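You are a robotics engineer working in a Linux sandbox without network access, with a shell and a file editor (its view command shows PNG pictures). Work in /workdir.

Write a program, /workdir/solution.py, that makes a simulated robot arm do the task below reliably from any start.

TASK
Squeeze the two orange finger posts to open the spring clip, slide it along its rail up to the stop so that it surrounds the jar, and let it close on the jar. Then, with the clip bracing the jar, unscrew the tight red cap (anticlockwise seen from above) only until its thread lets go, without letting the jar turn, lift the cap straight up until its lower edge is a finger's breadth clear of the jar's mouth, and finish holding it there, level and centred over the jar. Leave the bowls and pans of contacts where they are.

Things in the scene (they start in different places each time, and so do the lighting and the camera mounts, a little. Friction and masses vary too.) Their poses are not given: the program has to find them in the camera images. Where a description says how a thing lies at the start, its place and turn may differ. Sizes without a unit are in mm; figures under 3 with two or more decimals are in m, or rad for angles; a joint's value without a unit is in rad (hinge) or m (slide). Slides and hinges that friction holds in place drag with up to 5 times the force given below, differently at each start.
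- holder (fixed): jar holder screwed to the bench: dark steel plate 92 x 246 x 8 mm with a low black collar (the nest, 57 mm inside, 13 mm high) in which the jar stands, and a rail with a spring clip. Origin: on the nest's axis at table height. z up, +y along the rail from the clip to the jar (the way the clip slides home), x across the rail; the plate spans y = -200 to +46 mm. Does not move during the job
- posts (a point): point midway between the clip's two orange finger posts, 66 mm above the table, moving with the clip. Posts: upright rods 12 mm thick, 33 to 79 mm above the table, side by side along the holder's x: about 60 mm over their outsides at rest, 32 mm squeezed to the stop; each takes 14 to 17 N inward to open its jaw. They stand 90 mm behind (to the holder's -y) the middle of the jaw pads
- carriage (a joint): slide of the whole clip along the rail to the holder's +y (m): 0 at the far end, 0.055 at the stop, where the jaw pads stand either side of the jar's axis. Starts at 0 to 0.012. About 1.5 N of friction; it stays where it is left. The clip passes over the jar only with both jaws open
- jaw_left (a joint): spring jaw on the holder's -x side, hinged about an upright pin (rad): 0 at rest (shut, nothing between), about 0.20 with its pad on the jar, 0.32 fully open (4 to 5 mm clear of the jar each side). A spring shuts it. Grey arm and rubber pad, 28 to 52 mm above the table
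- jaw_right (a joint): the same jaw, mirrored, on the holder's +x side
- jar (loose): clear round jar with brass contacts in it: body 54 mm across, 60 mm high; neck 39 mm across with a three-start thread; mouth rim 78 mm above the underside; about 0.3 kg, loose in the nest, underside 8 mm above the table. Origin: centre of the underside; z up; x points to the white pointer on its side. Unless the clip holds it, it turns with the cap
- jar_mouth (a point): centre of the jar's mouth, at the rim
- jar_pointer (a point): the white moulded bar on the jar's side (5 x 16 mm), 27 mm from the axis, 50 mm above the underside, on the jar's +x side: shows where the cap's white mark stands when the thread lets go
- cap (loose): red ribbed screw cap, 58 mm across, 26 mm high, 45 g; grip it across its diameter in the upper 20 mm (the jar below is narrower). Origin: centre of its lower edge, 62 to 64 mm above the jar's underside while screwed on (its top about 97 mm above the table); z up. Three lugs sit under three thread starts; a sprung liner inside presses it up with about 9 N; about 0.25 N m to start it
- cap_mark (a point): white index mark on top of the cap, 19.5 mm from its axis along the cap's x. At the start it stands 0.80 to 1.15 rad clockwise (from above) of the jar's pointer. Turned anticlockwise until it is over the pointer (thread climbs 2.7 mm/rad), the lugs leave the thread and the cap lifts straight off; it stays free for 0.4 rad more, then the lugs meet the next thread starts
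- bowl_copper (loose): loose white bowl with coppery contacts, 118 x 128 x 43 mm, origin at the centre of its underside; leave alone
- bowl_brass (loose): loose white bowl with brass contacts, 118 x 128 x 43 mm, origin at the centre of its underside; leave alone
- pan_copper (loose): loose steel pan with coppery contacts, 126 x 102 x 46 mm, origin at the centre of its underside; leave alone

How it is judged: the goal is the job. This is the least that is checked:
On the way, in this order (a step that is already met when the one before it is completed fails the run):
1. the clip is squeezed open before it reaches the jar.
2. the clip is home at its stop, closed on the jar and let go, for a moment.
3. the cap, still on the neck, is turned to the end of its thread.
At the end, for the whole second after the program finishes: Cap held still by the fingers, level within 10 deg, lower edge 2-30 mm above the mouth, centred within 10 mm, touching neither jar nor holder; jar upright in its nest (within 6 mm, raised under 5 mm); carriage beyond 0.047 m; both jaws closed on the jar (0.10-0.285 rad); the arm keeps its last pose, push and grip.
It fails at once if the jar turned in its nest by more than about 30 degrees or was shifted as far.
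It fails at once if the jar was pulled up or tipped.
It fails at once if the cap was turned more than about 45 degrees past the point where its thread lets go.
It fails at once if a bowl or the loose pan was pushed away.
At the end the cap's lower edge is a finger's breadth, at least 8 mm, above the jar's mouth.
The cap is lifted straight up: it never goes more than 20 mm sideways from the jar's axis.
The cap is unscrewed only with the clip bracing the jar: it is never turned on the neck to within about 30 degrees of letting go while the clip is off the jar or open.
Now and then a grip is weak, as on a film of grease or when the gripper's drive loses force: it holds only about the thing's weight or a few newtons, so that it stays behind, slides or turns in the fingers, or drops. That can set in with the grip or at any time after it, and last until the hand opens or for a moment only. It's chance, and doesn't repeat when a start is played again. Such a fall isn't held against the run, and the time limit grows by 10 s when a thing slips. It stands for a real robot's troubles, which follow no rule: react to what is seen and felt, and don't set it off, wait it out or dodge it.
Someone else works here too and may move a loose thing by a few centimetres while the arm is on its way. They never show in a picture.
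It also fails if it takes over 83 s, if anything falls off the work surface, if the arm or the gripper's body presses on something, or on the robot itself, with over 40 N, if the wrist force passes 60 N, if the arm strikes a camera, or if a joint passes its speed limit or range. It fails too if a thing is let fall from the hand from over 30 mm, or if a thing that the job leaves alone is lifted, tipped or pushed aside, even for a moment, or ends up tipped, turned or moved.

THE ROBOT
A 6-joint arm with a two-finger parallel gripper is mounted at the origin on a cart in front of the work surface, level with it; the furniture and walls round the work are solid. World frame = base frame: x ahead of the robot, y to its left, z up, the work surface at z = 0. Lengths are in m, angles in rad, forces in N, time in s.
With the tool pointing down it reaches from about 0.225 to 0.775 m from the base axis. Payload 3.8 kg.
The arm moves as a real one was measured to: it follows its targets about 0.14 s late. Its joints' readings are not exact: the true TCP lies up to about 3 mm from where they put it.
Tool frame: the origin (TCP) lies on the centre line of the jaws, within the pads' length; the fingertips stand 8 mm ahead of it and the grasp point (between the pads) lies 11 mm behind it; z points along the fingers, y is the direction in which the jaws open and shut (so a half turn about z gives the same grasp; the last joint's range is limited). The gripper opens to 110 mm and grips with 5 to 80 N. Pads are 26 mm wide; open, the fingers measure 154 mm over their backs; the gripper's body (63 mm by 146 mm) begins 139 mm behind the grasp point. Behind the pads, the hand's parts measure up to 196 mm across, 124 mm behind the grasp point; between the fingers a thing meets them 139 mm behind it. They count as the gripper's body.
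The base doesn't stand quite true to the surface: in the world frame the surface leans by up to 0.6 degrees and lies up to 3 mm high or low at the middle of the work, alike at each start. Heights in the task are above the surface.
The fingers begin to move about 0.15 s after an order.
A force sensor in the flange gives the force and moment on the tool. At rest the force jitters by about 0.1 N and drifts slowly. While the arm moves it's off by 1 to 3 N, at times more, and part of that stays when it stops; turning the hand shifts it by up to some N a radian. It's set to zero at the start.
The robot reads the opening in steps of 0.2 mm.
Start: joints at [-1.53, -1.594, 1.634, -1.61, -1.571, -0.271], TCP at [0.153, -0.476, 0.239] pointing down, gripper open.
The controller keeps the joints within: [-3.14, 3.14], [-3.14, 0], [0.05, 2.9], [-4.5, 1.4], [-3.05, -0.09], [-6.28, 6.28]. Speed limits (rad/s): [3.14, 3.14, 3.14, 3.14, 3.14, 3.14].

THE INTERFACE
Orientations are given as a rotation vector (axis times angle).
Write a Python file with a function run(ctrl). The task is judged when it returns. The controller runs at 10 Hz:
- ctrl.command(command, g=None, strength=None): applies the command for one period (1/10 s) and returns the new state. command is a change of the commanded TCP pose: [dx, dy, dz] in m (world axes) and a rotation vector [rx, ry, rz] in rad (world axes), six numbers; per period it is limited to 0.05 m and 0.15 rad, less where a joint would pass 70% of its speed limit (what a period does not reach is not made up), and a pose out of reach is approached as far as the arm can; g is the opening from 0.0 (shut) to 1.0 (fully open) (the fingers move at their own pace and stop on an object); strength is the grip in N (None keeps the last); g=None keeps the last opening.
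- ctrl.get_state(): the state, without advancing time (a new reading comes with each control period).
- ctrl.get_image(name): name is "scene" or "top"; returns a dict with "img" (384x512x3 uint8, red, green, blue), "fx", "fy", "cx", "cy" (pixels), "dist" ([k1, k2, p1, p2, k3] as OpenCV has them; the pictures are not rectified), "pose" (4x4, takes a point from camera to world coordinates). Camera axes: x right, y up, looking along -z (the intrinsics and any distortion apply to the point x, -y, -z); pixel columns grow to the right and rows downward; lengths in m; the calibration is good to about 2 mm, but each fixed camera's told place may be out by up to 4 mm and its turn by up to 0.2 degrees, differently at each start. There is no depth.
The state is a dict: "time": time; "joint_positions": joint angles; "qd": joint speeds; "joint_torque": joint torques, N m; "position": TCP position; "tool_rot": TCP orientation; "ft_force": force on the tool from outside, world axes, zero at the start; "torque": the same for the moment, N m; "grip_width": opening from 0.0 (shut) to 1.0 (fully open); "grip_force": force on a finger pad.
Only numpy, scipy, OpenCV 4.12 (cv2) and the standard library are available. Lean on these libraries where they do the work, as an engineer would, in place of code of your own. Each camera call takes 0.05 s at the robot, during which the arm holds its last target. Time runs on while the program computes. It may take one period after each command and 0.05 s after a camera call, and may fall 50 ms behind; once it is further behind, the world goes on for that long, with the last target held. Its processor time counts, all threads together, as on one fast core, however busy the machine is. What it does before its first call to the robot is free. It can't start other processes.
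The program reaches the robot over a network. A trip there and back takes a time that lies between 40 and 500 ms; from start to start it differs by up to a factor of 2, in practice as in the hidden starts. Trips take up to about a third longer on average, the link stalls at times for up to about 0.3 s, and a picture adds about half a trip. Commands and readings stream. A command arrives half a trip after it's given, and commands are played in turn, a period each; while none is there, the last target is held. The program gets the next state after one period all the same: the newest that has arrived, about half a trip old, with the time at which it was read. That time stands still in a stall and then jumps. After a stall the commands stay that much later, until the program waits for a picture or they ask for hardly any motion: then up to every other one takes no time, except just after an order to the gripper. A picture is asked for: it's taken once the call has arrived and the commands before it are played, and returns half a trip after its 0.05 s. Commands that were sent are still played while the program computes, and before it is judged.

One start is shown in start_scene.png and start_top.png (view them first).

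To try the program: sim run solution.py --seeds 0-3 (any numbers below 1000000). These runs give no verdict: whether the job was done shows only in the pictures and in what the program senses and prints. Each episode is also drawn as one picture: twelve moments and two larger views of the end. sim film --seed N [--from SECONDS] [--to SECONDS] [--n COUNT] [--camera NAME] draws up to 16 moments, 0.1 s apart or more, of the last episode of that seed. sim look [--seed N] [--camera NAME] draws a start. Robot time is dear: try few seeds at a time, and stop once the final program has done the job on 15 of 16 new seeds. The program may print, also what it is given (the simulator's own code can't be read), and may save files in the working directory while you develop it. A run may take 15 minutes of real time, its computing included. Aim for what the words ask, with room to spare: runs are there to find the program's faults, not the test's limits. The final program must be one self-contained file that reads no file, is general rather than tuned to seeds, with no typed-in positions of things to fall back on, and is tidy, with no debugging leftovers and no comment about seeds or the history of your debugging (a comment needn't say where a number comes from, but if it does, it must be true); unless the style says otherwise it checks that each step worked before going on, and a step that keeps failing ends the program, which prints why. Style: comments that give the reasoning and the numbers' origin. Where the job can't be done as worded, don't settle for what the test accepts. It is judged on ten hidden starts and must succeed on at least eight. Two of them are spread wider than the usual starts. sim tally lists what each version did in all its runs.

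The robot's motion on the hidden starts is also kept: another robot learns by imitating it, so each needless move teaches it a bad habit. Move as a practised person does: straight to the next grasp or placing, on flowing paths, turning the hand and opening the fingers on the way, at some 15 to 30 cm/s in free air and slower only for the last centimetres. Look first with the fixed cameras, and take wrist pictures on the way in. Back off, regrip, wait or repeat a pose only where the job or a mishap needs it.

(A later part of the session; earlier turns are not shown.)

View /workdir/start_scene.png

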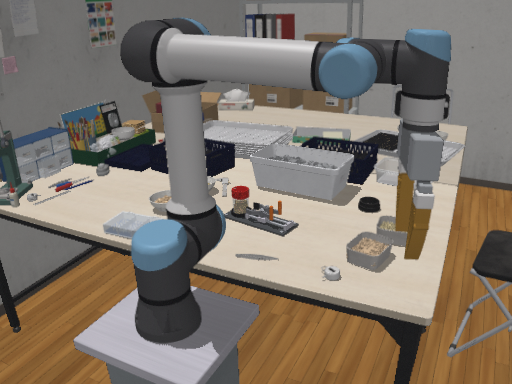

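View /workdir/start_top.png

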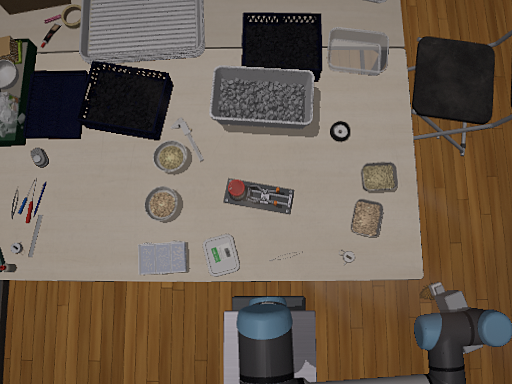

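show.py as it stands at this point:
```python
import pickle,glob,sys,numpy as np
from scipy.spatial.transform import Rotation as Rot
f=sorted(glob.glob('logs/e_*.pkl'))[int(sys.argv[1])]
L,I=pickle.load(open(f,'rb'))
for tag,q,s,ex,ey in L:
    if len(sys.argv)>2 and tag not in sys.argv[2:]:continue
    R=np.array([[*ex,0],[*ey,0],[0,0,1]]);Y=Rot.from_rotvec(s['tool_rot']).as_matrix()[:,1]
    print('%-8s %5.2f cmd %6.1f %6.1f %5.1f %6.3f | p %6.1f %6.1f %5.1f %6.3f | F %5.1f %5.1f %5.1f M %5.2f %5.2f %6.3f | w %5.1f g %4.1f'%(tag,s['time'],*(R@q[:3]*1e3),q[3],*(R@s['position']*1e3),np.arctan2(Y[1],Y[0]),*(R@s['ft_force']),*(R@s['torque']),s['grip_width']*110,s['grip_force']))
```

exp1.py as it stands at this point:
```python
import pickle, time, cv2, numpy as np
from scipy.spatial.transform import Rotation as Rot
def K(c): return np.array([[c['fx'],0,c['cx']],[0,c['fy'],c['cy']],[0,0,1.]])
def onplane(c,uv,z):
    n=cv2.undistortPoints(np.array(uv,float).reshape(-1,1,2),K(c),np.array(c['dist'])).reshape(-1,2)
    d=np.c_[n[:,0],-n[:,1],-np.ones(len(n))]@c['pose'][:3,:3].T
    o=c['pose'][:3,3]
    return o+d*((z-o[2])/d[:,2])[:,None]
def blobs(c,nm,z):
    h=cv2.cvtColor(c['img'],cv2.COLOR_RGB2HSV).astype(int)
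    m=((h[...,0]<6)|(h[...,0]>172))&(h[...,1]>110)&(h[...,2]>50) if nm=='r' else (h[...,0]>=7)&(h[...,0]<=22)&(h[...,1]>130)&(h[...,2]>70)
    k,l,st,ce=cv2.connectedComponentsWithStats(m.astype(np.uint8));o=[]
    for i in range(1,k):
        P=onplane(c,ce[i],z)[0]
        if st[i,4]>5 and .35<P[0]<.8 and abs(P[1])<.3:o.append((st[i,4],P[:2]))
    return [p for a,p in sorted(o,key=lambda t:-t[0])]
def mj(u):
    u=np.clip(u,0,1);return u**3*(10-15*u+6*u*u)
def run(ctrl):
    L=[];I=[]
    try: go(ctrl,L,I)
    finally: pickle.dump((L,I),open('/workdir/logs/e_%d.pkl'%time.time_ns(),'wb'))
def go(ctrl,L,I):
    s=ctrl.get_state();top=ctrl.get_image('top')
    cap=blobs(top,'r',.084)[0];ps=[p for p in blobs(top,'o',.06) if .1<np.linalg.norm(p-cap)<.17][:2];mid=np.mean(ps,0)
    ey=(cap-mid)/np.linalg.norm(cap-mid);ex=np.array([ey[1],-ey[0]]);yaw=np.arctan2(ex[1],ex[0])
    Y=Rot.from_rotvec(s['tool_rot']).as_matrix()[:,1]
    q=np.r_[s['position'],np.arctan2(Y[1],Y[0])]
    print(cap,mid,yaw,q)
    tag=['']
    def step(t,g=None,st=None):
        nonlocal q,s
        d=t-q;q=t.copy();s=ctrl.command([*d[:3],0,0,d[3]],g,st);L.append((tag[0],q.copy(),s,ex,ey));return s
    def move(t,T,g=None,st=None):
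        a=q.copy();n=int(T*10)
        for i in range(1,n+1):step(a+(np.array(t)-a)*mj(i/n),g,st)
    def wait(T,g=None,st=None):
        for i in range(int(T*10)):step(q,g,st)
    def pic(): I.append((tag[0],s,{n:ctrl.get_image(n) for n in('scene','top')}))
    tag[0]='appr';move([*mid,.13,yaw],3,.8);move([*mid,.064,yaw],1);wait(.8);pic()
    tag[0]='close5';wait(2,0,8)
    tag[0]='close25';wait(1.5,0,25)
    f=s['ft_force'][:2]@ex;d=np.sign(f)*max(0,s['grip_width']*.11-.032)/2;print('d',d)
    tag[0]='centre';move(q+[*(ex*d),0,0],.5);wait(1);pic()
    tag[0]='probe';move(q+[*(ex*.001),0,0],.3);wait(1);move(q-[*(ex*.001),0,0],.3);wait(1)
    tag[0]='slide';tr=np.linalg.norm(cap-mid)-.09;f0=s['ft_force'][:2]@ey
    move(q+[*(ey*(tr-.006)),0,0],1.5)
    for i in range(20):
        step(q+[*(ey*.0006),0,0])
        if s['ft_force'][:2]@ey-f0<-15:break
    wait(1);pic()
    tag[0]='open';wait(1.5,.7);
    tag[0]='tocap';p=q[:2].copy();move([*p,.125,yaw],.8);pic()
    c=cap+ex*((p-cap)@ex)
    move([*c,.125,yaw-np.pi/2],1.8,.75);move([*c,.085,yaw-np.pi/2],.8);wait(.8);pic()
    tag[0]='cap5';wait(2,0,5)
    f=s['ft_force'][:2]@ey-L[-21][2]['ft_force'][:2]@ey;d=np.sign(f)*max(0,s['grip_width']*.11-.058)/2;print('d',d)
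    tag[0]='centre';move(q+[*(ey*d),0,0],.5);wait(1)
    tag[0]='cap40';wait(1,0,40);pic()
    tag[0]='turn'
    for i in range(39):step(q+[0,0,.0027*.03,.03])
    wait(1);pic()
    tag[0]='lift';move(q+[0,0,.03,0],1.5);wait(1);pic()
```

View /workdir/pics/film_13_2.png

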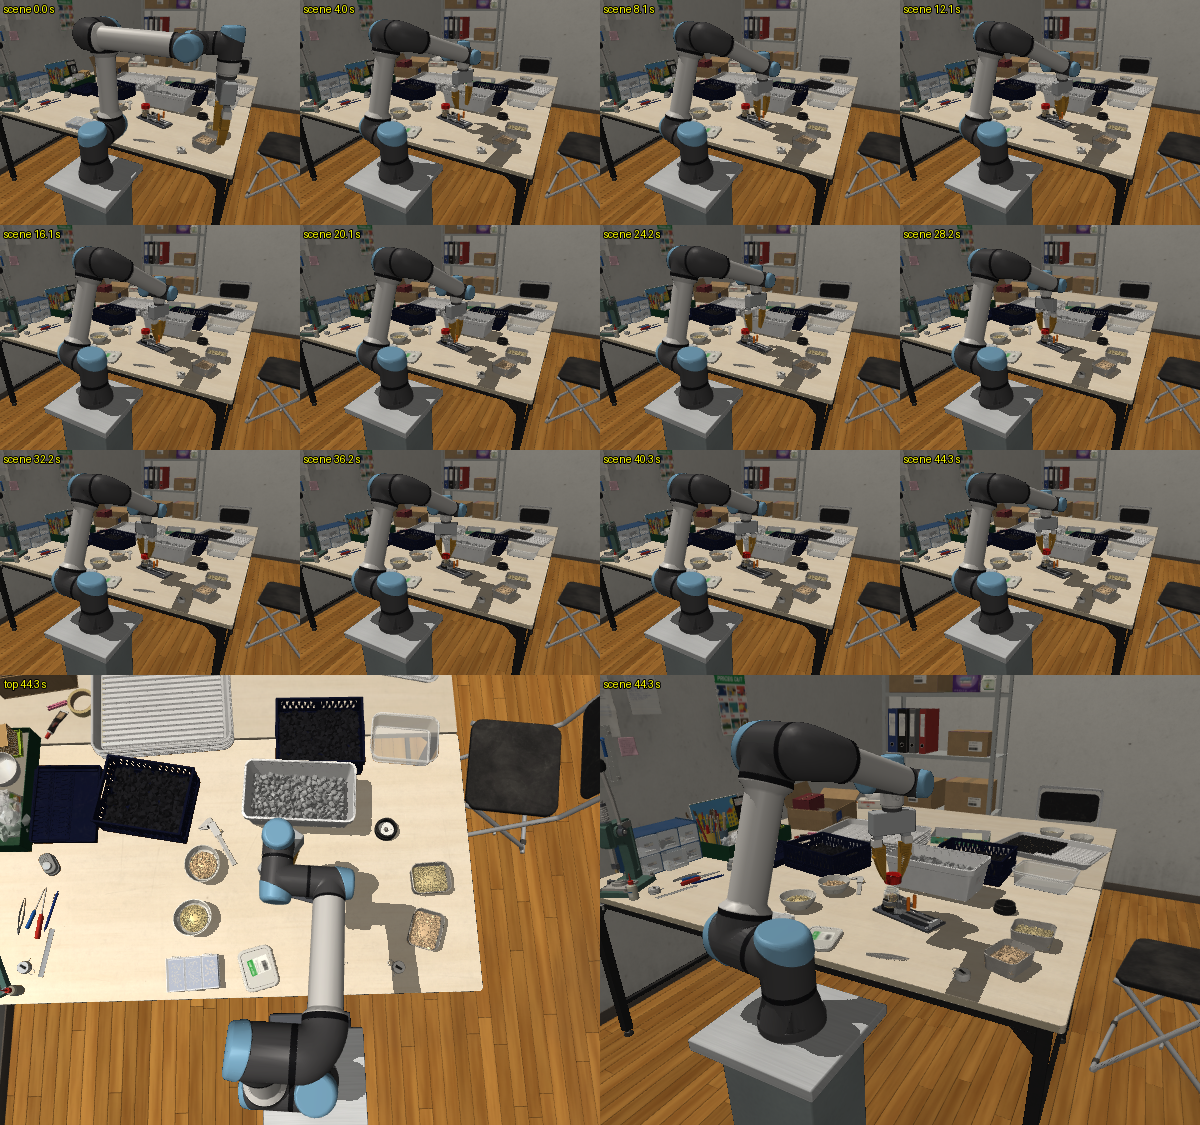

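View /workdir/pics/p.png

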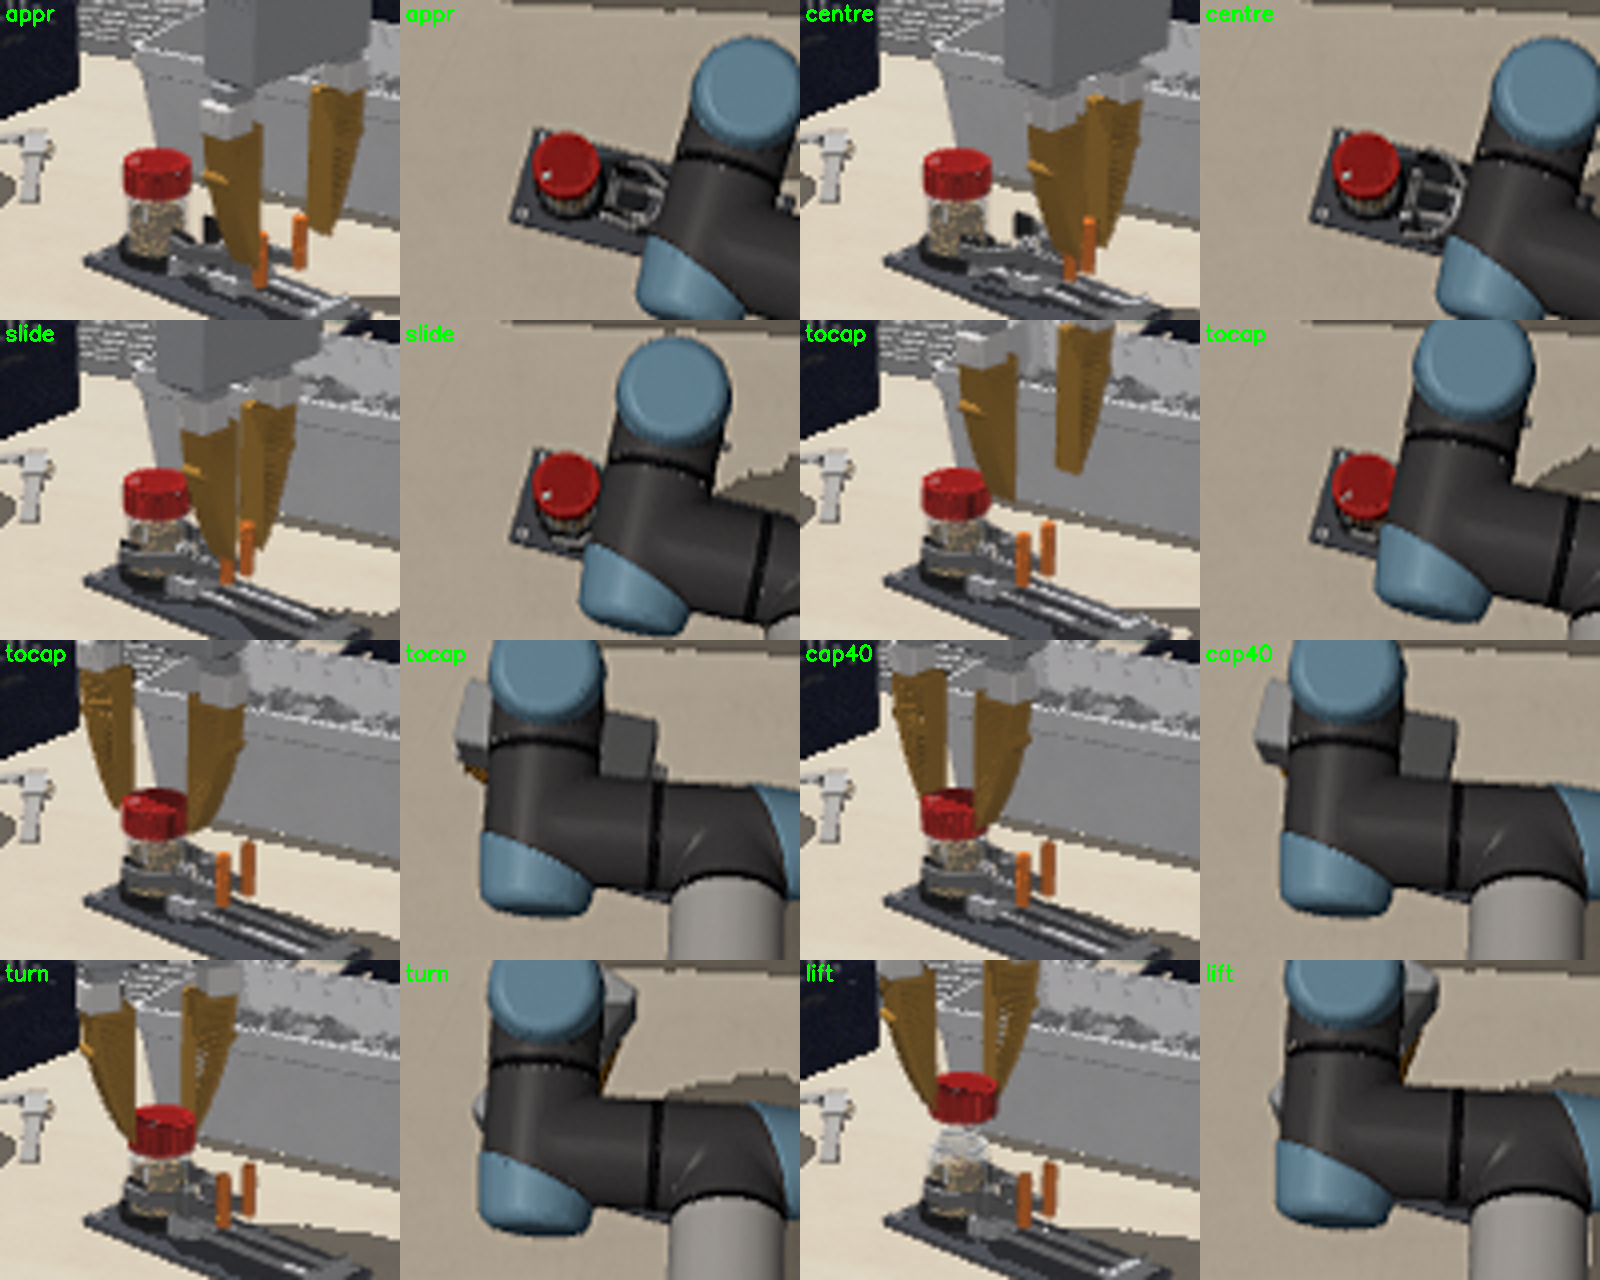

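```bash
cd /workdir; python3 - <<'E'
s=open('exp1.py').read()
i=s.index("    tag[0]='appr'")
s=s[:i]+'''
    F=lambda: np.array([-s['torque'][1],s['torque'][0]])/.33
    tag[0]='appr';move([*mid,.13,yaw],3,.8);move([*mid,.064,yaw],1);wait(.5)
    tag[0]='close';wait(1.2,0,28)
    tag[0]='scan';sg=np.sign(F()@ex)
    for i in range(40):
        step(q+[*(ex*sg*.0004),0,0])
        if F()@ex*sg<-17:break
    tag[0]='centre'
    def cen(e,k,lim=.001):
        t=s['position'][:2]@e+F()@e/k
        return e*np.clip(t-q[:2]@e,-lim,lim)
    for i in range(20):step(q+[*cen(ex,8000),0,0])
    tag[0]='slide';tr=np.linalg.norm(cap-mid)-.093
    for i in range(15):step(q+[*(ey*tr*(mj((i+1)/15)-mj(i/15))+cen(ex,8000)),0,0])
    for i in range(40):
        step(q+[*(ey*np.clip((s['position'][:2]-q[:2])@ey+.003,0,.0008)+cen(ex,8000)),0,0])
        if F()@ey<-12:break
    wait(.5)
    tag[0]='open';wait(.6,.76);
    tag[0]='tocap';p=q[:2].copy();move([*p,.125,yaw],.8);pic()
    c=cap+ex*((p-cap)@ex)
    move([*c,.125,yaw-np.pi/2],2.2);move([*c,.086,yaw-np.pi/2],.8);wait(.5)
    tag[0]='cap5';wait(1,0,5)
    tag[0]='ccentre'
    for i in range(15):step(q+[*cen(ey,2500),0,0])
    tag[0]='cap40';wait(.7,0,40);pic()
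    tag[0]='turn'
    for i in range(40):step(q+[*(cen(ey,4000)+cen(ex,4000)),.0027*.03,.03])
    wait(1);pic()
    tag[0]='lift';move(q+[0,0,.03,0],1.5);wait(.5);pic()
'''
open('exp2.py','w').write(s)
E
sim run exp2.py --seeds 2; python3 show.py -1 close scan centre slide cap5 ccentre turn lift | cut -c1-135 | sed 's/  */ /g'
```

```text
seed 2: ran (34.16 s)
  peaks (forces smoothed over 0.04 s; joint_speed as a share of its limit): {'wrist_N': 29.61, 'joint_speed': 0.46}
  printed:
    [0.63322352 0.07849547] [ 0.59213656 -0.05446045] -0.2997176610651677 [ 0.15340541 -0.47587055  0.2390827   0.31180433]
seed 2 drawn, picture: /workdir/pics/film_14_2.png
1 run
close 4.92 cmd 581.8 122.8 64.0 -0.300 | p 581.8 122.8 64.1 -0.300 | F 0.0 -1.4 0.3 M 0.02 0.00 -0.021 | w 88.1 g 0.
close 5.03 cmd 581.8 122.8 64.0 -0.300 | p 581.8 122.8 64.0 -0.300 | F 0.4 -1.5 0.3 M 0.02 0.00 -0.018 | w 88.1 g 0.
close 5.12 cmd 581.8 122.8 64.0 -0.300 | p 581.8 122.8 64.0 -0.300 | F 0.0 -1.5 0.2 M 0.02 0.00 -0.014 | w 88.1 g 0.
close 5.23 cmd 581.8 122.8 64.0 -0.300 | p 581.8 122.8 64.0 -0.300 | F 0.1 -1.1 0.3 M 0.02 -0.00 -0.023 | w 88.1 g 0.
close 5.30 cmd 581.8 122.8 64.0 -0.300 | p 581.8 122.8 64.0 -0.300 | F 0.0 -1.1 0.1 M 0.02 -0.00 -0.021 | w 87.4 g 0.
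close 5.40 cmd 581.8 122.8 64.0 -0.300 | p 581.4 122.7 63.9 -0.300 | F -16.3 -6.0 4.5 M -1.47 5.08 0.057 | w 59.1 g 7.
close 5.44 cmd 581.8 122.8 64.0 -0.300 | p 581.0 122.6 63.8 -0.300 | F -4.4 -3.9 2.8 M -0.87 1.16 -0.005 | w 42.9 g 15.
close 5.63 cmd 581.8 122.8 64.0 -0.300 | p 579.6 122.6 63.5 -0.300 | F -22.9 -3.9 11.5 M -0.79 7.35 -0.227 | w 27.9 g 28.
close 5.72 cmd 581.8 122.8 64.0 -0.300 | p 579.6 122.7 63.5 -0.300 | F -22.8 -3.9 11.4 M -0.79 7.35 -0.224 | w 27.9 g 28.
close 5.81 cmd 581.8 122.8 64.0 -0.300 | p 579.6 122.7 63.4 -0.300 | F -22.8 -3.8 11.6 M -0.79 7.35 -0.219 | w 27.9 g 28.
close 5.92 cmd 581.8 122.8 64.0 -0.300 | p 579.6 122.7 63.5 -0.300 | F -23.1 -4.1 11.7 M -0.80 7.34 -0.225 | w 27.9 g 28.
close 6.03 cmd 581.8 122.8 64.0 -0.300 | p 579.6 122.6 63.4 -0.300 | F -22.9 -3.6 11.5 M -0.80 7.35 -0.230 | w 27.9 g 28.
scan 6.13 cmd 581.4 122.8 64.0 -0.300 | p 579.6 122.6 63.5 -0.300 | F -22.7 -3.7 11.4 M -0.79 7.35 -0.232 | w 27.9 g 28.
scan 6.21 cmd 581.0 122.8 64.0 -0.300 | p 579.6 122.7 63.5 -0.300 | F -22.7 -3.9 11.5 M -0.80 7.35 -0.226 | w 27.9 g 28.
scan 6.31 cmd 580.6 122.8 64.0 -0.300 | p 579.6 122.7 63.5 -0.300 | F -23.0 -3.7 11.4 M -0.80 7.35 -0.223 | w 27.9 g 28.
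scan 6.41 cmd 580.2 122.8 64.0 -0.300 | p 579.6 122.6 63.5 -0.300 | F -22.6 -4.0 11.3 M -0.79 7.33 -0.225 | w 27.9 g 28.
scan 6.48 cmd 579.8 122.8 64.0 -0.300 | p 579.5 122.6 63.4 -0.300 | F -22.6 -3.9 11.3 M -0.79 7.26 -0.229 | w 27.7 g 28.
scan 6.62 cmd 579.4 122.8 64.0 -0.300 | p 579.0 122.6 63.5 -0.300 | F -22.0 -4.2 11.1 M -0.79 7.07 -0.232 | w 26.8 g 28.
scan 6.73 cmd 579.0 122.8 64.0 -0.300 | p 578.8 122.6 63.6 -0.300 | F -18.8 -3.7 8.9 M -0.72 6.09 -0.251 | w 26.8 g 28.
scan 6.83 cmd 578.6 122.8 64.0 -0.300 | p 578.7 122.6 63.6 -0.300 | F -16.3 -3.4 7.7 M -0.64 5.29 -0.254 | w 26.8 g 28.
scan 6.93 cmd 578.2 122.8 64.0 -0.300 | p 578.5 122.7 63.6 -0.300 | F -13.7 -3.2 6.3 M -0.58 4.48 -0.258 | w 26.8 g 28.
scan 7.03 cmd 577.8 122.8 64.0 -0.300 | p 578.4 122.7 63.6 -0.300 | F -11.4 -2.6 4.6 M -0.51 3.69 -0.262 | w 26.8 g 28.
scan 7.12 cmd 577.4 122.8 64.0 -0.300 | p 578.3 122.6 63.7 -0.300 | F -9.0 -2.9 3.2 M -0.44 2.89 -0.271 | w 26.8 g 28.
scan 7.22 cmd 577.0 122.8 64.0 -0.300 | p 578.1 122.7 63.7 -0.300 | F -6.7 -2.4 1.8 M -0.37 2.03 -0.272 | w 26.8 g 28.
scan 7.33 cmd 576.6 122.8 64.0 -0.300 | p 577.9 122.7 63.7 -0.300 | F -4.2 -2.4 0.1 M -0.30 1.13 -0.278 | w 26.8 g 28.
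scan 7.42 cmd 576.2 122.8 64.0 -0.300 | p 577.8 122.7 63.8 -0.300 | F -1.5 -2.0 -1.7 M -0.23 0.27 -0.278 | w 26.8 g 28.
scan 7.47 cmd 575.8 122.8 64.0 -0.300 | p 577.7 122.7 63.8 -0.300 | F -0.3 -2.0 -2.4 M -0.19 -0.17 -0.278 | w 26.8 g 28.
scan 7.58 cmd 575.4 122.8 64.0 -0.300 | p 577.6 122.6 63.8 -0.300 | F 2.7 -1.6 -4.2 M -0.12 -1.04 -0.285 | w 26.8 g 28.
scan 7.73 cmd 575.0 122.8 64.0 -0.300 | p 577.3 122.7 63.9 -0.300 | F 7.0 -1.5 -7.1 M 0.01 -2.42 -0.295 | w 26.8 g 28.
scan 7.83 cmd 574.6 122.8 64.0 -0.300 | p 577.1 122.7 63.9 -0.300 | F 9.2 -1.1 -8.5 M 0.08 -3.21 -0.289 | w 26.8 g 28.
scan 7.93 cmd 574.2 122.8 64.0 -0.300 | p 577.0 122.6 64.0 -0.300 | F 12.3 -1.3 -10.1 M 0.16 -4.15 -0.292 | w 26.8 g 28.
scan 8.03 cmd 573.8 122.8 64.0 -0.300 | p 576.8 122.7 64.0 -0.300 | F 15.2 -0.6 -11.3 M 0.23 -5.01 -0.291 | w 26.8 g 28.
scan 8.12 cmd 573.4 122.8 64.0 -0.300 | p 576.7 122.7 64.1 -0.300 | F 17.7 -0.3 -12.5 M 0.27 -5.75 -0.263 | w 26.8 g 28.
centre 8.21 cmd 574.4 122.8 64.0 -0.300 | p 576.5 122.7 64.1 -0.300 | F 19.3 -0.4 -14.2 M 0.33 -6.34 -0.263 | w 26.8 g 28.
centre 8.32 cmd 575.4 122.8 64.0 -0.300 | p 576.4 122.7 64.1 -0.300 | F 22.1 -0.2 -15.7 M 0.37 -7.20 -0.254 | w 26.8 g 28.
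centre 8.41 cmd 576.4 122.8 64.0 -0.300 | p 576.2 122.7 64.2 -0.300 | F 23.7 -0.1 -16.0 M 0.40 -7.58 -0.235 | w 27.0 g 28.
centre 8.51 cmd 577.4 122.8 64.0 -0.300 | p 575.9 122.7 64.2 -0.300 | F 24.4 -0.5 -16.9 M 0.38 -7.81 -0.247 | w 27.7 g 28.
centre 8.62 cmd 578.4 122.8 64.0 -0.300 | p 575.8 122.7 64.2 -0.300 | F 24.0 -0.7 -16.4 M 0.40 -7.68 -0.242 | w 27.7 g 28.
centre 8.72 cmd 578.7 122.8 64.0 -0.300 | p 576.4 122.7 64.1 -0.300 | F 22.5 -0.7 -15.9 M 0.33 -7.18 -0.207 | w 26.8 g 28.
centre 8.83 cmd 579.1 122.8 64.0 -0.300 | p 576.8 122.6 64.0 -0.300 | F 14.3 -1.7 -10.1 M 0.11 -4.50 -0.200 | w 26.8 g 28.
centre 8.92 cmd 578.5 122.8 64.0 -0.300 | p 577.2 122.6 63.9 -0.300 | F 8.8 -1.9 -7.1 M -0.05 -2.68 -0.185 | w 26.8 g 28.
centre 9.02 cmd 578.2 122.8 64.0 -0.300 | p 577.6 122.6 63.9 -0.300 | F 1.7 -2.4 -2.7 M -0.24 -0.49 -0.175 | w 26.8 g 28.
centre 9.07 cmd 577.8 122.8 64.0 -0.300 | p 577.8 122.6 63.8 -0.300 | F -1.2 -2.6 -0.9 M -0.32 0.48 -0.171 | w 26.8 g 28.
centre 9.22 cmd 577.6 122.8 64.0 -0.300 | p 578.1 122.6 63.7 -0.300 | F -6.2 -3.2 1.7 M -0.48 2.19 -0.169 | w 26.8 g 28.
centre 9.31 cmd 577.2 122.8 64.0 -0.300 | p 578.1 122.6 63.7 -0.300 | F -6.7 -3.0 2.3 M -0.49 2.27 -0.184 | w 26.8 g 28.
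centre 9.40 cmd 577.2 122.8 64.0 -0.300 | p 578.0 122.6 63.8 -0.300 | F -5.0 -2.9 1.1 M -0.44 1.62 -0.178 | w 26.8 g 28.
centre 9.53 cmd 577.3 122.8 64.0 -0.300 | p 577.8 122.6 63.8 -0.300 | F -2.1 -3.3 -0.8 M -0.35 0.61 -0.196 | w 26.8 g 28.
centre 9.62 cmd 577.6 122.8 64.0 -0.300 | p 577.7 122.6 63.8 -0.300 | F -0.1 -2.7 -2.0 M -0.30 -0.04 -0.187 | w 26.8 g 28.
centre 9.72 cmd 577.7 122.8 64.0 -0.300 | p 577.6 122.6 63.8 -0.300 | F 2.2 -2.4 -2.5 M -0.24 -0.67 -0.192 | w 26.8 g 28.
centre 9.82 cmd 577.8 122.8 64.0 -0.300 | p 577.5 122.6 63.9 -0.300 | F 3.0 -2.2 -4.3 M -0.20 -1.16 -0.200 | w 26.8 g 28.
centre 9.93 cmd 577.9 122.8 64.0 -0.300 | p 577.5 122.6 63.9 -0.300 | F 3.3 -2.4 -4.0 M -0.20 -1.16 -0.181 | w 26.8 g 28.
centre 10.03 cmd 577.9 122.8 64.0 -0.300 | p 577.5 122.6 63.9 -0.300 | F 2.2 -2.0 -3.1 M -0.23 -0.86 -0.190 | w 26.8 g 28.
centre 10.13 cmd 577.9 122.8 64.0 -0.300 | p 577.6 122.6 63.9 -0.300 | F 1.4 -2.5 -2.7 M -0.26 -0.49 -0.178 | w 26.8 g 28.
slide 10.23 cmd 577.8 122.9 64.0 -0.300 | p 577.6 122.6 63.8 -0.300 | F 0.3 -2.8 -2.2 M -0.29 -0.19 -0.178 | w 26.8 g 28.
slide 10.33 cmd 577.7 123.7 64.0 -0.300 | p 577.7 122.6 63.8 -0.300 | F -0.4 -2.5 -1.7 M -0.31 0.08 -0.174 | w 26.8 g 28.
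slide 10.43 cmd 577.6 125.5 64.0 -0.300 | p 577.7 122.6 63.8 -0.300 | F -0.6 -2.6 -1.3 M -0.32 0.19 -0.178 | w 26.8 g 28.
slide 10.53 cmd 577.7 128.4 64.0 -0.300 | p 577.7 122.6 63.8 -0.300 | F -0.6 -2.7 -2.0 M -0.32 0.15 -0.181 | w 26.8 g 28.
slide 10.61 cmd 577.6 132.5 64.0 -0.300 | p 577.7 122.6 63.8 -0.300 | F -0.2 -2.9 -1.8 M -0.35 0.08 -0.188 | w 26.8 g 28.
slide 10.68 cmd 577.7 137.4 64.0 -0.300 | p 577.7 122.7 63.9 -0.300 | F 0.2 -3.3 -1.7 M -0.61 0.04 -0.185 | w 26.8 g 28.
slide 10.82 cmd 577.7 143.0 64.0 -0.300 | p 577.6 123.6 63.9 -0.300 | F 0.4 -4.8 -2.3 M -0.85 -0.15 -0.178 | w 26.8 g 28.
slide 10.89 cmd 577.7 148.8 64.0 -0.300 | p 577.6 124.8 63.9 -0.300 | F 0.8 -4.9 -1.9 M -0.88 -0.18 -0.181 | w 26.8 g 28.
slide 11.03 cmd 577.7 154.3 64.0 -0.300 | p 577.6 128.5 63.8 -0.300 | F 0.3 -5.0 -1.8 M -0.90 -0.16 -0.186 | w 26.8 g 28.
slide 11.13 cmd 577.7 159.3 64.0 -0.300 | p 577.6 133.0 63.8 -0.300 | F 0.0 -4.3 -2.5 M -0.92 -0.11 -0.175 | w 26.8 g 28.
slide 11.23 cmd 577.6 163.3 64.0 -0.300 | p 577.6 137.9 63.8 -0.300 | F -0.5 -4.8 -2.5 M -0.92 -0.01 -0.180 | w 26.8 g 28.
slide 11.32 cmd 577.6 166.3 64.0 -0.300 | p 577.5 142.9 63.7 -0.300 | F -0.9 -5.5 -2.7 M -0.92 0.15 -0.189 | w 26.8 g 28.
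slide 11.40 cmd 577.4 168.1 64.0 -0.300 | p 577.5 147.1 63.7 -0.300 | F -0.7 -4.6 -2.2 M -0.91 0.19 -0.176 | w 26.8 g 28.
slide 11.47 cmd 577.4 168.8 64.0 -0.300 | p 577.5 150.9 63.7 -0.300 | F -0.4 -4.7 -2.8 M -0.89 0.20 -0.187 | w 26.8 g 28.
slide 11.62 cmd 577.4 169.0 64.0 -0.300 | p 577.4 158.8 63.7 -0.300 | F 0.0 -3.7 -3.5 M -0.88 0.19 -0.178 | w 26.8 g 28.
slide 11.71 cmd 577.3 169.0 64.0 -0.300 | p 577.4 162.1 63.7 -0.300 | F -0.1 -4.5 -3.0 M -0.84 0.10 -0.204 | w 26.8 g 28.
slide 11.83 cmd 577.4 169.0 64.0 -0.300 | p 577.3 165.8 63.7 -0.300 | F 1.0 -4.3 -3.5 M -0.81 -0.20 -0.189 | w 26.8 g 28.
slide 11.87 cmd 577.4 169.0 64.0 -0.300 | p 577.3 166.4 63.7 -0.300 | F 1.1 -4.0 -3.9 M -0.80 -0.26 -0.185 | w 26.8 g 28.
slide 12.03 cmd 577.4 169.4 64.0 -0.300 | p 577.3 168.2 63.7 -0.300 | F 1.8 -4.3 -4.0 M -0.80 -0.36 -0.188 | w 26.8 g 28.
slide 12.13 cmd 577.4 170.2 64.0 -0.300 | p 577.3 168.5 63.7 -0.300 | F 1.8 -4.1 -5.0 M -0.80 -0.48 -0.195 | w 26.8 g 28.
slide 12.22 cmd 577.5 171.0 64.0 -0.300 | p 577.2 168.5 63.7 -0.300 | F 2.0 -4.3 -5.0 M -0.81 -0.53 -0.183 | w 26.8 g 28.
slide 12.30 cmd 577.4 171.5 64.0 -0.300 | p 577.3 168.5 63.7 -0.300 | F 1.7 -4.1 -4.6 M -0.80 -0.48 -0.175 | w 26.8 g 28.
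slide 12.36 cmd 577.4 171.5 64.0 -0.300 | p 577.3 168.5 63.7 -0.300 | F 1.5 -4.1 -4.6 M -0.82 -0.43 -0.182 | w 26.8 g 28.
slide 12.53 cmd 577.4 171.5 64.0 -0.300 | p 577.3 169.1 63.7 -0.300 | F 1.2 -5.3 -4.3 M -1.10 -0.32 -0.177 | w 26.8 g 28.
slide 12.63 cmd 577.4 172.1 64.0 -0.300 | p 577.3 169.4 63.6 -0.300 | F 0.3 -10.0 -3.1 M -2.47 -0.04 -0.181 | w 26.8 g 28.
slide 12.73 cmd 577.3 172.4 64.0 -0.300 | p 577.3 169.6 63.7 -0.301 | F -0.3 -12.8 -2.3 M -3.49 0.16 -0.167 | w 26.8 g 28.
slide 12.82 cmd 577.3 172.6 64.0 -0.300 | p 577.3 169.7 63.7 -0.301 | F -0.8 -14.1 -1.6 M -3.90 0.23 -0.169 | w 26.8 g 28.
slide 12.93 cmd 577.3 172.7 64.0 -0.300 | p 577.4 169.6 63.7 -0.301 | F -1.0 -14.4 -1.7 M -4.01 0.28 -0.167 | w 26.8 g 28.
slide 12.97 cmd 577.3 172.7 64.0 -0.300 | p 577.4 169.7 63.7 -0.301 | F -1.3 -14.9 -1.6 M -4.16 0.30 -0.160 | w 26.8 g 28.
slide 13.05 cmd 577.3 172.7 64.0 -0.300 | p 577.4 169.8 63.7 -0.301 | F -0.9 -16.0 -1.5 M -4.67 0.33 -0.160 | w 26.8 g 28.
slide 13.20 cmd 577.3 172.7 64.0 -0.300 | p 577.3 169.9 63.7 -0.301 | F -0.9 -18.6 -1.4 M -5.44 0.25 -0.158 | w 26.8 g 28.
slide 13.31 cmd 577.3 172.7 64.0 -0.300 | p 577.3 170.0 63.8 -0.301 | F -0.9 -19.6 -1.4 M -5.71 0.22 -0.154 | w 26.8 g 28.
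slide 13.43 cmd 577.3 172.7 64.0 -0.300 | p 577.3 170.0 63.7 -0.301 | F -0.7 -20.1 -1.1 M -5.81 0.22 -0.156 | w 26.8 g 28.
cap5 19.41 cmd 577.3 262.0 86.0 -1.871 | p 577.1 261.9 86.4 -1.870 | F -3.4 -1.6 -0.4 M 0.03 -0.04 -0.053 | w 83.5 g 0.
cap5 19.50 cmd 577.3 262.0 86.0 -1.871 | p 577.2 261.9 86.1 -1.871 | F -3.1 -1.3 -0.1 M 0.02 -0.02 -0.046 | w 83.5 g 0.
cap5 19.68 cmd 577.3 262.0 86.0 -1.871 | p 577.2 261.9 86.0 -1.871 | F -3.6 -1.4 0.1 M 0.02 -0.02 -0.047 | w 83.5 g 0.
cap5 19.75 cmd 577.3 262.0 86.0 -1.871 | p 577.3 261.9 86.0 -1.871 | F -3.6 -1.4 0.0 M 0.02 -0.02 -0.051 | w 83.5 g 0.
cap5 19.82 cmd 577.3 262.0 86.0 -1.871 | p 577.3 261.9 86.0 -1.871 | F -3.5 -1.3 0.1 M 0.03 -0.02 -0.042 | w 83.5 g 0.
cap5 19.98 cmd 577.3 262.0 86.0 -1.871 | p 577.4 261.7 86.1 -1.871 | F -2.7 -2.2 0.2 M -0.38 -0.20 -0.046 | w 55.8 g 5.
cap5 20.08 cmd 577.3 262.0 86.0 -1.871 | p 577.4 261.7 86.1 -1.871 | F -2.8 -2.1 -0.2 M -0.43 -0.23 -0.052 | w 55.8 g 5.
cap5 20.14 cmd 577.3 262.0 86.0 -1.871 | p 577.3 261.7 86.1 -1.871 | F -2.7 -2.1 -0.1 M -0.42 -0.22 -0.054 | w 55.8 g 5.
cap5 20.26 cmd 577.3 262.0 86.0 -1.871 | p 577.3 261.7 86.0 -1.871 | F -2.9 -2.6 0.1 M -0.42 -0.21 -0.053 | w 55.8 g 5.
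cap5 20.39 cmd 577.3 262.0 86.0 -1.871 | p 577.4 261.8 86.1 -1.871 | F -3.1 -2.2 -0.3 M -0.42 -0.22 -0.057 | w 55.8 g 5.
ccentre 20.44 cmd 577.3 261.2 86.0 -1.871 | p 577.3 261.7 86.1 -1.871 | F -3.0 -2.3 -0.0 M -0.42 -0.22 -0.053 | w 55.8 g 5.
ccentre 20.57 cmd 577.3 261.2 86.0 -1.871 | p 577.4 261.7 86.0 -1.871 | F -2.7 -2.2 -0.2 M -0.42 -0.22 -0.051 | w 55.8 g 5.
ccentre 20.68 cmd 577.3 261.2 86.0 -1.871 | p 577.4 261.7 86.1 -1.871 | F -2.8 -2.3 -0.2 M -0.43 -0.22 -0.051 | w 55.8 g 5.
ccentre 20.79 cmd 577.3 261.2 86.0 -1.871 | p 577.4 261.7 86.1 -1.871 | F -3.0 -2.0 -0.3 M -0.41 -0.23 -0.056 | w 55.8 g 5.
ccentre 20.88 cmd 577.3 261.2 86.0 -1.871 | p 577.4 261.5 86.0 -1.871 | F -2.8 -1.2 -0.3 M -0.04 -0.30 -0.050 | w 55.8 g 5.
ccentre 20.95 cmd 577.3 261.5 86.0 -1.871 | p 577.4 261.4 86.1 -1.871 | F -2.6 -0.5 -0.3 M 0.22 -0.30 -0.053 | w 55.8 g 5.
ccentre 21.07 cmd 577.3 261.7 86.0 -1.871 | p 577.3 261.4 86.1 -1.871 | F -2.6 0.3 -0.3 M 0.31 -0.29 -0.053 | w 55.8 g 5.
ccentre 21.18 cmd 577.3 261.7 86.0 -1.871 | p 577.4 261.3 86.1 -1.871 | F -3.0 0.3 -0.2 M 0.32 -0.30 -0.053 | w 55.8 g 5.
ccentre 21.28 cmd 577.3 261.7 86.0 -1.871 | p 577.3 261.3 86.1 -1.870 | F -3.0 0.2 -0.4 M 0.35 -0.29 -0.054 | w 55.8 g 5.
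ccentre 21.35 cmd 577.3 261.8 86.0 -1.871 | p 577.4 261.4 86.1 -1.870 | F -2.8 0.1 -0.2 M 0.28 -0.28 -0.052 | w 55.8 g 5.
ccentre 21.48 cmd 577.3 261.7 86.0 -1.871 | p 577.3 261.5 86.1 -1.870 | F -3.1 -0.9 -0.0 M -0.00 -0.24 -0.048 | w 55.8 g 5.
ccentre 21.59 cmd 577.3 261.5 86.0 -1.871 | p 577.3 261.6 86.1 -1.871 | F -3.0 -1.6 0.1 M -0.17 -0.22 -0.052 | w 55.8 g 5.
ccentre 21.69 cmd 577.3 261.4 86.0 -1.871 | p 577.4 261.6 86.0 -1.871 | F -2.9 -1.4 -0.1 M -0.19 -0.21 -0.050 | w 55.8 g 5.
ccentre 21.78 cmd 577.3 261.3 86.0 -1.871 | p 577.4 261.6 86.1 -1.871 | F -3.1 -1.6 0.2 M -0.22 -0.20 -0.052 | w 55.8 g 5.
ccentre 21.86 cmd 577.3 261.3 86.0 -1.871 | p 577.4 261.6 86.1 -1.871 | F -2.9 -1.6 0.3 M -0.24 -0.20 -0.047 | w 55.8 g 5.
turn 23.68 cmd 577.6 261.5 86.1 -1.841 | p 577.3 261.4 86.1 -1.871 | F -2.5 -0.4 0.1 M 0.21 -0.32 -0.056 | w 54.1 g 40.
turn 23.72 cmd 577.6 261.6 86.2 -1.811 | p 577.4 261.4 86.1 -1.871 | F -2.8 -0.6 0.1 M 0.22 -0.31 -0.051 | w 54.1 g 40.
turn 23.86 cmd 577.6 261.5 86.2 -1.781 | p 577.3 261.4 86.1 -1.870 | F -2.8 -0.6 -0.0 M 0.21 -0.32 -0.050 | w 54.1 g 40.
turn 23.93 cmd 577.6 261.5 86.3 -1.751 | p 577.4 261.4 86.1 -1.871 | F -2.7 -0.7 -0.1 M 0.22 -0.32 -0.052 | w 54.1 g 40.
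turn 24.03 cmd 577.6 261.5 86.4 -1.721 | p 577.4 261.4 86.1 -1.862 | F -3.9 -1.5 0.2 M -0.04 0.04 -0.123 | w 54.1 g 40.
turn 24.18 cmd 577.4 261.4 86.5 -1.691 | p 577.5 261.5 86.2 -1.825 | F -3.8 -1.4 1.1 M -0.18 0.27 -0.121 | w 54.3 g 40.
turn 24.31 cmd 577.3 261.3 86.6 -1.661 | p 577.6 261.5 86.2 -1.789 | F -3.9 -2.3 -0.0 M -0.01 0.08 -0.119 | w 54.1 g 40.
turn 24.38 cmd 577.5 261.5 86.6 -1.631 | p 577.6 261.5 86.3 -1.766 | F -3.6 -1.6 0.4 M 0.08 0.00 -0.122 | w 54.1 g 40.
turn 24.48 cmd 577.6 261.6 86.7 -1.601 | p 577.6 261.6 86.4 -1.737 | F -3.3 -0.9 0.5 M 0.27 -0.12 -0.118 | w 54.1 g 40.
turn 24.54 cmd 577.7 261.8 86.8 -1.571 | p 577.6 261.5 86.4 -1.719 | F -2.6 -1.0 1.0 M 0.35 -0.18 -0.113 | w 54.1 g 40.
turn 24.64 cmd 577.7 261.8 86.9 -1.541 | p 577.4 261.5 86.5 -1.697 | F -2.4 -1.1 0.3 M 0.37 -0.21 -0.119 | w 54.1 g 40.
turn 24.80 cmd 577.6 261.8 87.0 -1.511 | p 577.4 261.5 86.6 -1.658 | F -3.4 -1.0 -0.2 M 0.26 0.00 -0.112 | w 54.1 g 40.
turn 24.88 cmd 577.4 261.7 87.1 -1.481 | p 577.4 261.6 86.7 -1.634 | F -3.7 -1.0 0.8 M 0.12 0.19 -0.111 | w 54.1 g 40.
turn 25.00 cmd 577.2 261.7 87.1 -1.451 | p 577.5 261.6 86.7 -1.599 | F -4.3 -1.2 0.6 M -0.08 0.36 -0.117 | w 54.1 g 40.
turn 25.06 cmd 577.2 261.5 87.2 -1.421 | p 577.5 261.6 86.8 -1.581 | F -4.8 -2.3 0.3 M -0.18 0.45 -0.121 | w 54.1 g 40.
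turn 25.20 cmd 577.2 261.5 87.3 -1.391 | p 577.5 261.7 86.9 -1.539 | F -4.3 -2.3 0.0 M -0.26 0.42 -0.117 | w 54.1 g 40.
turn 25.28 cmd 577.2 261.5 87.4 -1.361 | p 577.5 261.6 87.0 -1.514 | F -4.0 -2.6 0.0 M -0.20 0.25 -0.120 | w 54.1 g 40.
turn 25.35 cmd 577.3 261.5 87.5 -1.331 | p 577.4 261.6 87.0 -1.494 | F -3.8 -3.1 -0.3 M -0.14 0.08 -0.113 | w 54.1 g 40.
turn 25.42 cmd 577.3 261.5 87.5 -1.301 | p 577.3 261.6 87.1 -1.474 | F -3.1 -1.8 -0.0 M -0.07 -0.01 -0.108 | w 54.1 g 40.
turn 25.60 cmd 577.3 261.6 87.6 -1.271 | p 577.2 261.6 87.2 -1.419 | F -2.6 -2.5 0.2 M 0.12 -0.07 -0.098 | w 54.1 g 40.
turn 25.66 cmd 577.3 261.7 87.7 -1.241 | p 577.2 261.5 87.3 -1.402 | F -2.2 -1.6 0.2 M 0.19 -0.05 -0.101 | w 54.1 g 40.
turn 25.79 cmd 577.3 261.7 87.8 -1.211 | p 577.2 261.5 87.4 -1.361 | F -2.8 -1.6 -0.4 M 0.24 0.04 -0.112 | w 54.1 g 40.
turn 25.90 cmd 577.2 261.7 87.9 -1.181 | p 577.2 261.5 87.5 -1.329 | F -2.2 -1.9 -0.5 M 0.20 0.07 -0.095 | w 54.1 g 40.
turn 26.00 cmd 577.2 261.7 87.9 -1.151 | p 577.3 261.6 87.5 -1.299 | F -2.3 -1.0 0.1 M 0.26 0.04 -0.095 | w 54.1 g 40.
turn 26.07 cmd 577.2 261.8 88.0 -1.121 | p 577.2 261.7 87.5 -1.276 | F -2.4 -1.9 -0.4 M 0.30 0.01 -0.093 | w 54.1 g 40.
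turn 26.16 cmd 577.2 261.9 88.1 -1.091 | p 577.2 261.7 87.7 -1.251 | F -2.6 -2.1 -0.7 M 0.21 -0.01 -0.105 | w 54.1 g 40.
turn 26.29 cmd 577.2 261.9 88.2 -1.061 | p 577.2 261.7 87.7 -1.212 | F -2.7 -2.0 -1.4 M 0.15 -0.02 -0.099 | w 54.1 g 40.
turn 26.36 cmd 577.2 261.8 88.3 -1.031 | p 577.2 261.7 87.8 -1.192 | F -2.3 -1.6 -0.7 M 0.11 -0.03 -0.101 | w 54.1 g 40.
turn 26.37 cmd 577.2 261.8 88.3 -1.001 | p 577.2 261.7 87.8 -1.189 | F -2.5 -2.1 -1.1 M 0.11 -0.03 -0.111 | w 54.1 g 40.
turn 26.58 cmd 577.2 261.8 88.4 -0.971 | p 577.1 261.8 88.0 -1.124 | F -2.5 -3.1 -0.8 M 0.01 0.10 -0.102 | w 54.1 g 40.
turn 26.71 cmd 577.1 261.8 88.5 -0.941 | p 577.1 261.8 88.1 -1.087 | F -2.2 -2.7 -0.7 M -0.03 0.10 -0.096 | w 54.1 g 40.
turn 26.76 cmd 577.1 261.8 88.6 -0.911 | p 577.2 261.8 88.1 -1.072 | F -1.9 -2.8 -0.3 M 0.00 0.09 -0.100 | w 54.1 g 40.
turn 26.86 cmd 577.1 261.8 88.7 -0.881 | p 577.1 261.8 88.2 -1.044 | F -2.3 -2.6 -0.2 M 0.09 0.02 -0.093 | w 54.1 g 40.
turn 27.00 cmd 577.1 261.9 88.8 -0.851 | p 577.1 261.8 88.3 -1.001 | F -2.6 -1.5 -1.3 M 0.18 0.02 -0.086 | w 54.1 g 40.
turn 27.09 cmd 577.1 261.9 88.8 -0.821 | p 577.1 261.9 88.4 -0.974 | F -1.9 -1.5 -1.1 M 0.25 -0.02 -0.083 | w 54.1 g 40.
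turn 27.18 cmd 577.1 262.1 88.9 -0.791 | p 577.1 261.9 88.5 -0.946 | F -1.9 -1.1 -0.6 M 0.29 -0.01 -0.090 | w 54.1 g 40.
turn 27.31 cmd 577.1 262.1 89.0 -0.761 | p 577.0 261.9 88.6 -0.909 | F -2.4 -1.1 0.3 M 0.27 0.08 -0.083 | w 54.1 g 40.
turn 27.38 cmd 577.0 262.1 89.1 -0.731 | p 577.0 262.0 88.6 -0.889 | F -3.1 -1.4 -0.2 M 0.26 0.14 -0.081 | w 54.1 g 40.
turn 27.50 cmd 576.9 262.2 89.2 -0.701 | p 577.1 262.0 88.8 -0.851 | F -2.1 -1.6 1.6 M 0.11 0.30 -0.074 | w 54.1 g 40.
turn 27.57 cmd 576.9 262.0 89.2 -0.671 | p 577.1 262.0 89.0 -0.829 | F -2.2 -2.8 1.7 M -0.02 0.40 -0.077 | w 54.1 g 40.
turn 27.70 cmd 576.9 262.0 89.2 -0.671 | p 577.2 262.0 89.2 -0.792 | F -2.5 -2.5 3.4 M -0.22 0.36 -0.056 | w 54.1 g 40.
turn 27.80 cmd 576.9 262.0 89.2 -0.671 | p 577.2 262.0 89.3 -0.762 | F -1.8 -2.8 3.2 M -0.24 0.35 -0.062 | w 54.1 g 40.
turn 27.88 cmd 576.9 262.0 89.2 -0.671 | p 577.1 262.0 89.3 -0.739 | F -2.5 -3.5 3.5 M -0.26 0.30 -0.063 | w 54.1 g 40.
turn 27.97 cmd 576.9 262.0 89.2 -0.671 | p 577.1 262.0 89.4 -0.712 | F -1.4 -1.8 3.4 M -0.25 0.28 -0.048 | w 54.3 g 40.
turn 28.11 cmd 576.9 262.0 89.2 -0.671 | p 577.0 262.0 89.5 -0.679 | F -1.7 -2.4 3.3 M -0.19 0.20 -0.051 | w 54.3 g 40.
turn 28.18 cmd 576.9 262.0 89.2 -0.671 | p 577.0 262.0 89.5 -0.674 | F -1.6 -2.4 3.3 M -0.18 0.19 -0.050 | w 54.3 g 40.
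turn 28.30 cmd 576.9 262.0 89.2 -0.671 | p 577.0 262.0 89.5 -0.671 | F -1.7 -2.5 3.2 M -0.20 0.17 -0.052 | w 54.3 g 40.
turn 28.36 cmd 576.9 262.0 89.2 -0.671 | p 577.0 262.0 89.6 -0.671 | F -1.7 -2.5 3.0 M -0.19 0.18 -0.056 | w 54.3 g 40.
turn 28.47 cmd 576.9 262.0 89.2 -0.671 | p 577.0 262.0 89.5 -0.671 | F -1.6 -2.8 2.9 M -0.19 0.18 -0.059 | w 54.3 g 40.
turn 28.57 cmd 576.9 262.0 89.2 -0.671 | p 577.0 262.0 89.5 -0.671 | F -1.6 -2.7 3.4 M -0.19 0.17 -0.051 | w 54.3 g 40.
lift 29.72 cmd 576.9 262.0 89.3 -0.671 | p 577.0 262.0 89.5 -0.671 | F -1.8 -2.4 3.1 M -0.19 0.18 -0.049 | w 54.3 g 40.
lift 29.83 cmd 576.9 262.0 89.8 -0.671 | p 577.0 262.0 89.6 -0.671 | F -1.5 -2.7 3.3 M -0.18 0.18 -0.044 | w 54.3 g 40.
lift 29.96 cmd 576.9 262.0 91.0 -0.671 | p 577.0 262.0 89.6 -0.671 | F -1.6 -2.9 3.2 M -0.18 0.18 -0.052 | w 54.3 g 40.
lift 30.02 cmd 576.9 262.0 92.9 -0.671 | p 577.0 262.0 89.5 -0.671 | F -1.6 -2.9 3.0 M -0.19 0.17 -0.050 | w 54.3 g 40.
lift 30.11 cmd 576.9 262.0 95.5 -0.671 | p 577.0 262.0 89.5 -0.671 | F -1.4 -2.7 2.7 M -0.19 0.15 -0.048 | w 54.3 g 40.
lift 30.25 cmd 576.9 262.0 98.8 -0.671 | p 577.0 261.9 90.1 -0.671 | F -1.7 -2.2 2.2 M -0.16 0.09 -0.046 | w 54.3 g 40.
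lift 30.34 cmd 576.9 262.0 102.4 -0.671 | p 576.9 262.0 90.9 -0.671 | F -1.1 -2.2 1.4 M -0.10 -0.00 -0.037 | w 54.3 g 40.
lift 30.43 cmd 576.9 262.0 106.1 -0.671 | p 576.9 262.0 92.1 -0.671 | F -1.0 -1.8 -0.3 M 0.01 -0.03 -0.035 | w 54.3 g 40.
lift 30.50 cmd 576.9 262.0 109.7 -0.671 | p 576.8 262.0 93.6 -0.671 | F -1.4 -2.2 -1.2 M 0.02 -0.01 -0.035 | w 54.1 g 40.
lift 30.62 cmd 576.9 262.0 112.9 -0.671 | p 576.8 262.0 97.1 -0.671 | F -1.7 -2.1 -0.6 M 0.02 -0.01 -0.044 | w 54.1 g 40.
lift 30.63 cmd 576.9 262.0 115.6 -0.671 | p 576.8 262.0 97.4 -0.670 | F -1.8 -2.4 -0.8 M 0.02 0.01 -0.044 | w 54.1 g 40.
lift 30.63 cmd 576.9 262.0 117.5 -0.671 | p 576.8 262.0 97.4 -0.670 | F -1.8 -2.4 -0.8 M 0.02 0.01 -0.044 | w 54.1 g 40.
lift 30.96 cmd 576.9 262.0 118.7 -0.671 | p 576.9 262.0 108.5 -0.671 | F -1.5 -2.4 -0.1 M 0.04 -0.00 -0.038 | w 54.1 g 40.
lift 31.06 cmd 576.9 262.0 119.2 -0.671 | p 576.9 262.0 109.5 -0.671 | F -0.8 -2.0 -0.7 M 0.02 -0.01 -0.037 | w 54.1 g 40.
lift 31.15 cmd 576.9 262.0 119.2 -0.671 | p 576.8 262.0 110.4 -0.670 | F -1.2 -1.8 -1.3 M 0.02 0.01 -0.040 | w 54.1 g 40.
lift 31.24 cmd 576.9 262.0 119.2 -0.671 | p 576.8 262.0 112.6 -0.670 | F -1.0 -2.4 -0.7 M 0.03 0.00 -0.040 | w 54.1 g 40.
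lift 31.33 cmd 576.9 262.0 119.2 -0.671 | p 576.8 262.0 114.9 -0.670 | F -0.2 -2.3 -0.7 M 0.02 0.00 -0.028 | w 54.1 g 40.
lift 31.43 cmd 576.9 262.0 119.2 -0.671 | p 576.8 262.0 116.8 -0.671 | F -1.2 -1.6 -0.2 M 0.02 0.00 -0.029 | w 54.1 g 40.
lift 31.53 cmd 576.9 262.0 119.2 -0.671 | p 576.9 262.0 118.2 -0.671 | F -1.2 -1.7 -1.0 M 0.02 0.01 -0.030 | w 54.1 g 40.
lift 31.63 cmd 576.9 262.0 119.2 -0.671 | p 576.9 262.0 119.0 -0.671 | F -1.3 -1.4 -1.2 M 0.03 -0.00 -0.026 | w 54.1 g 40.
```

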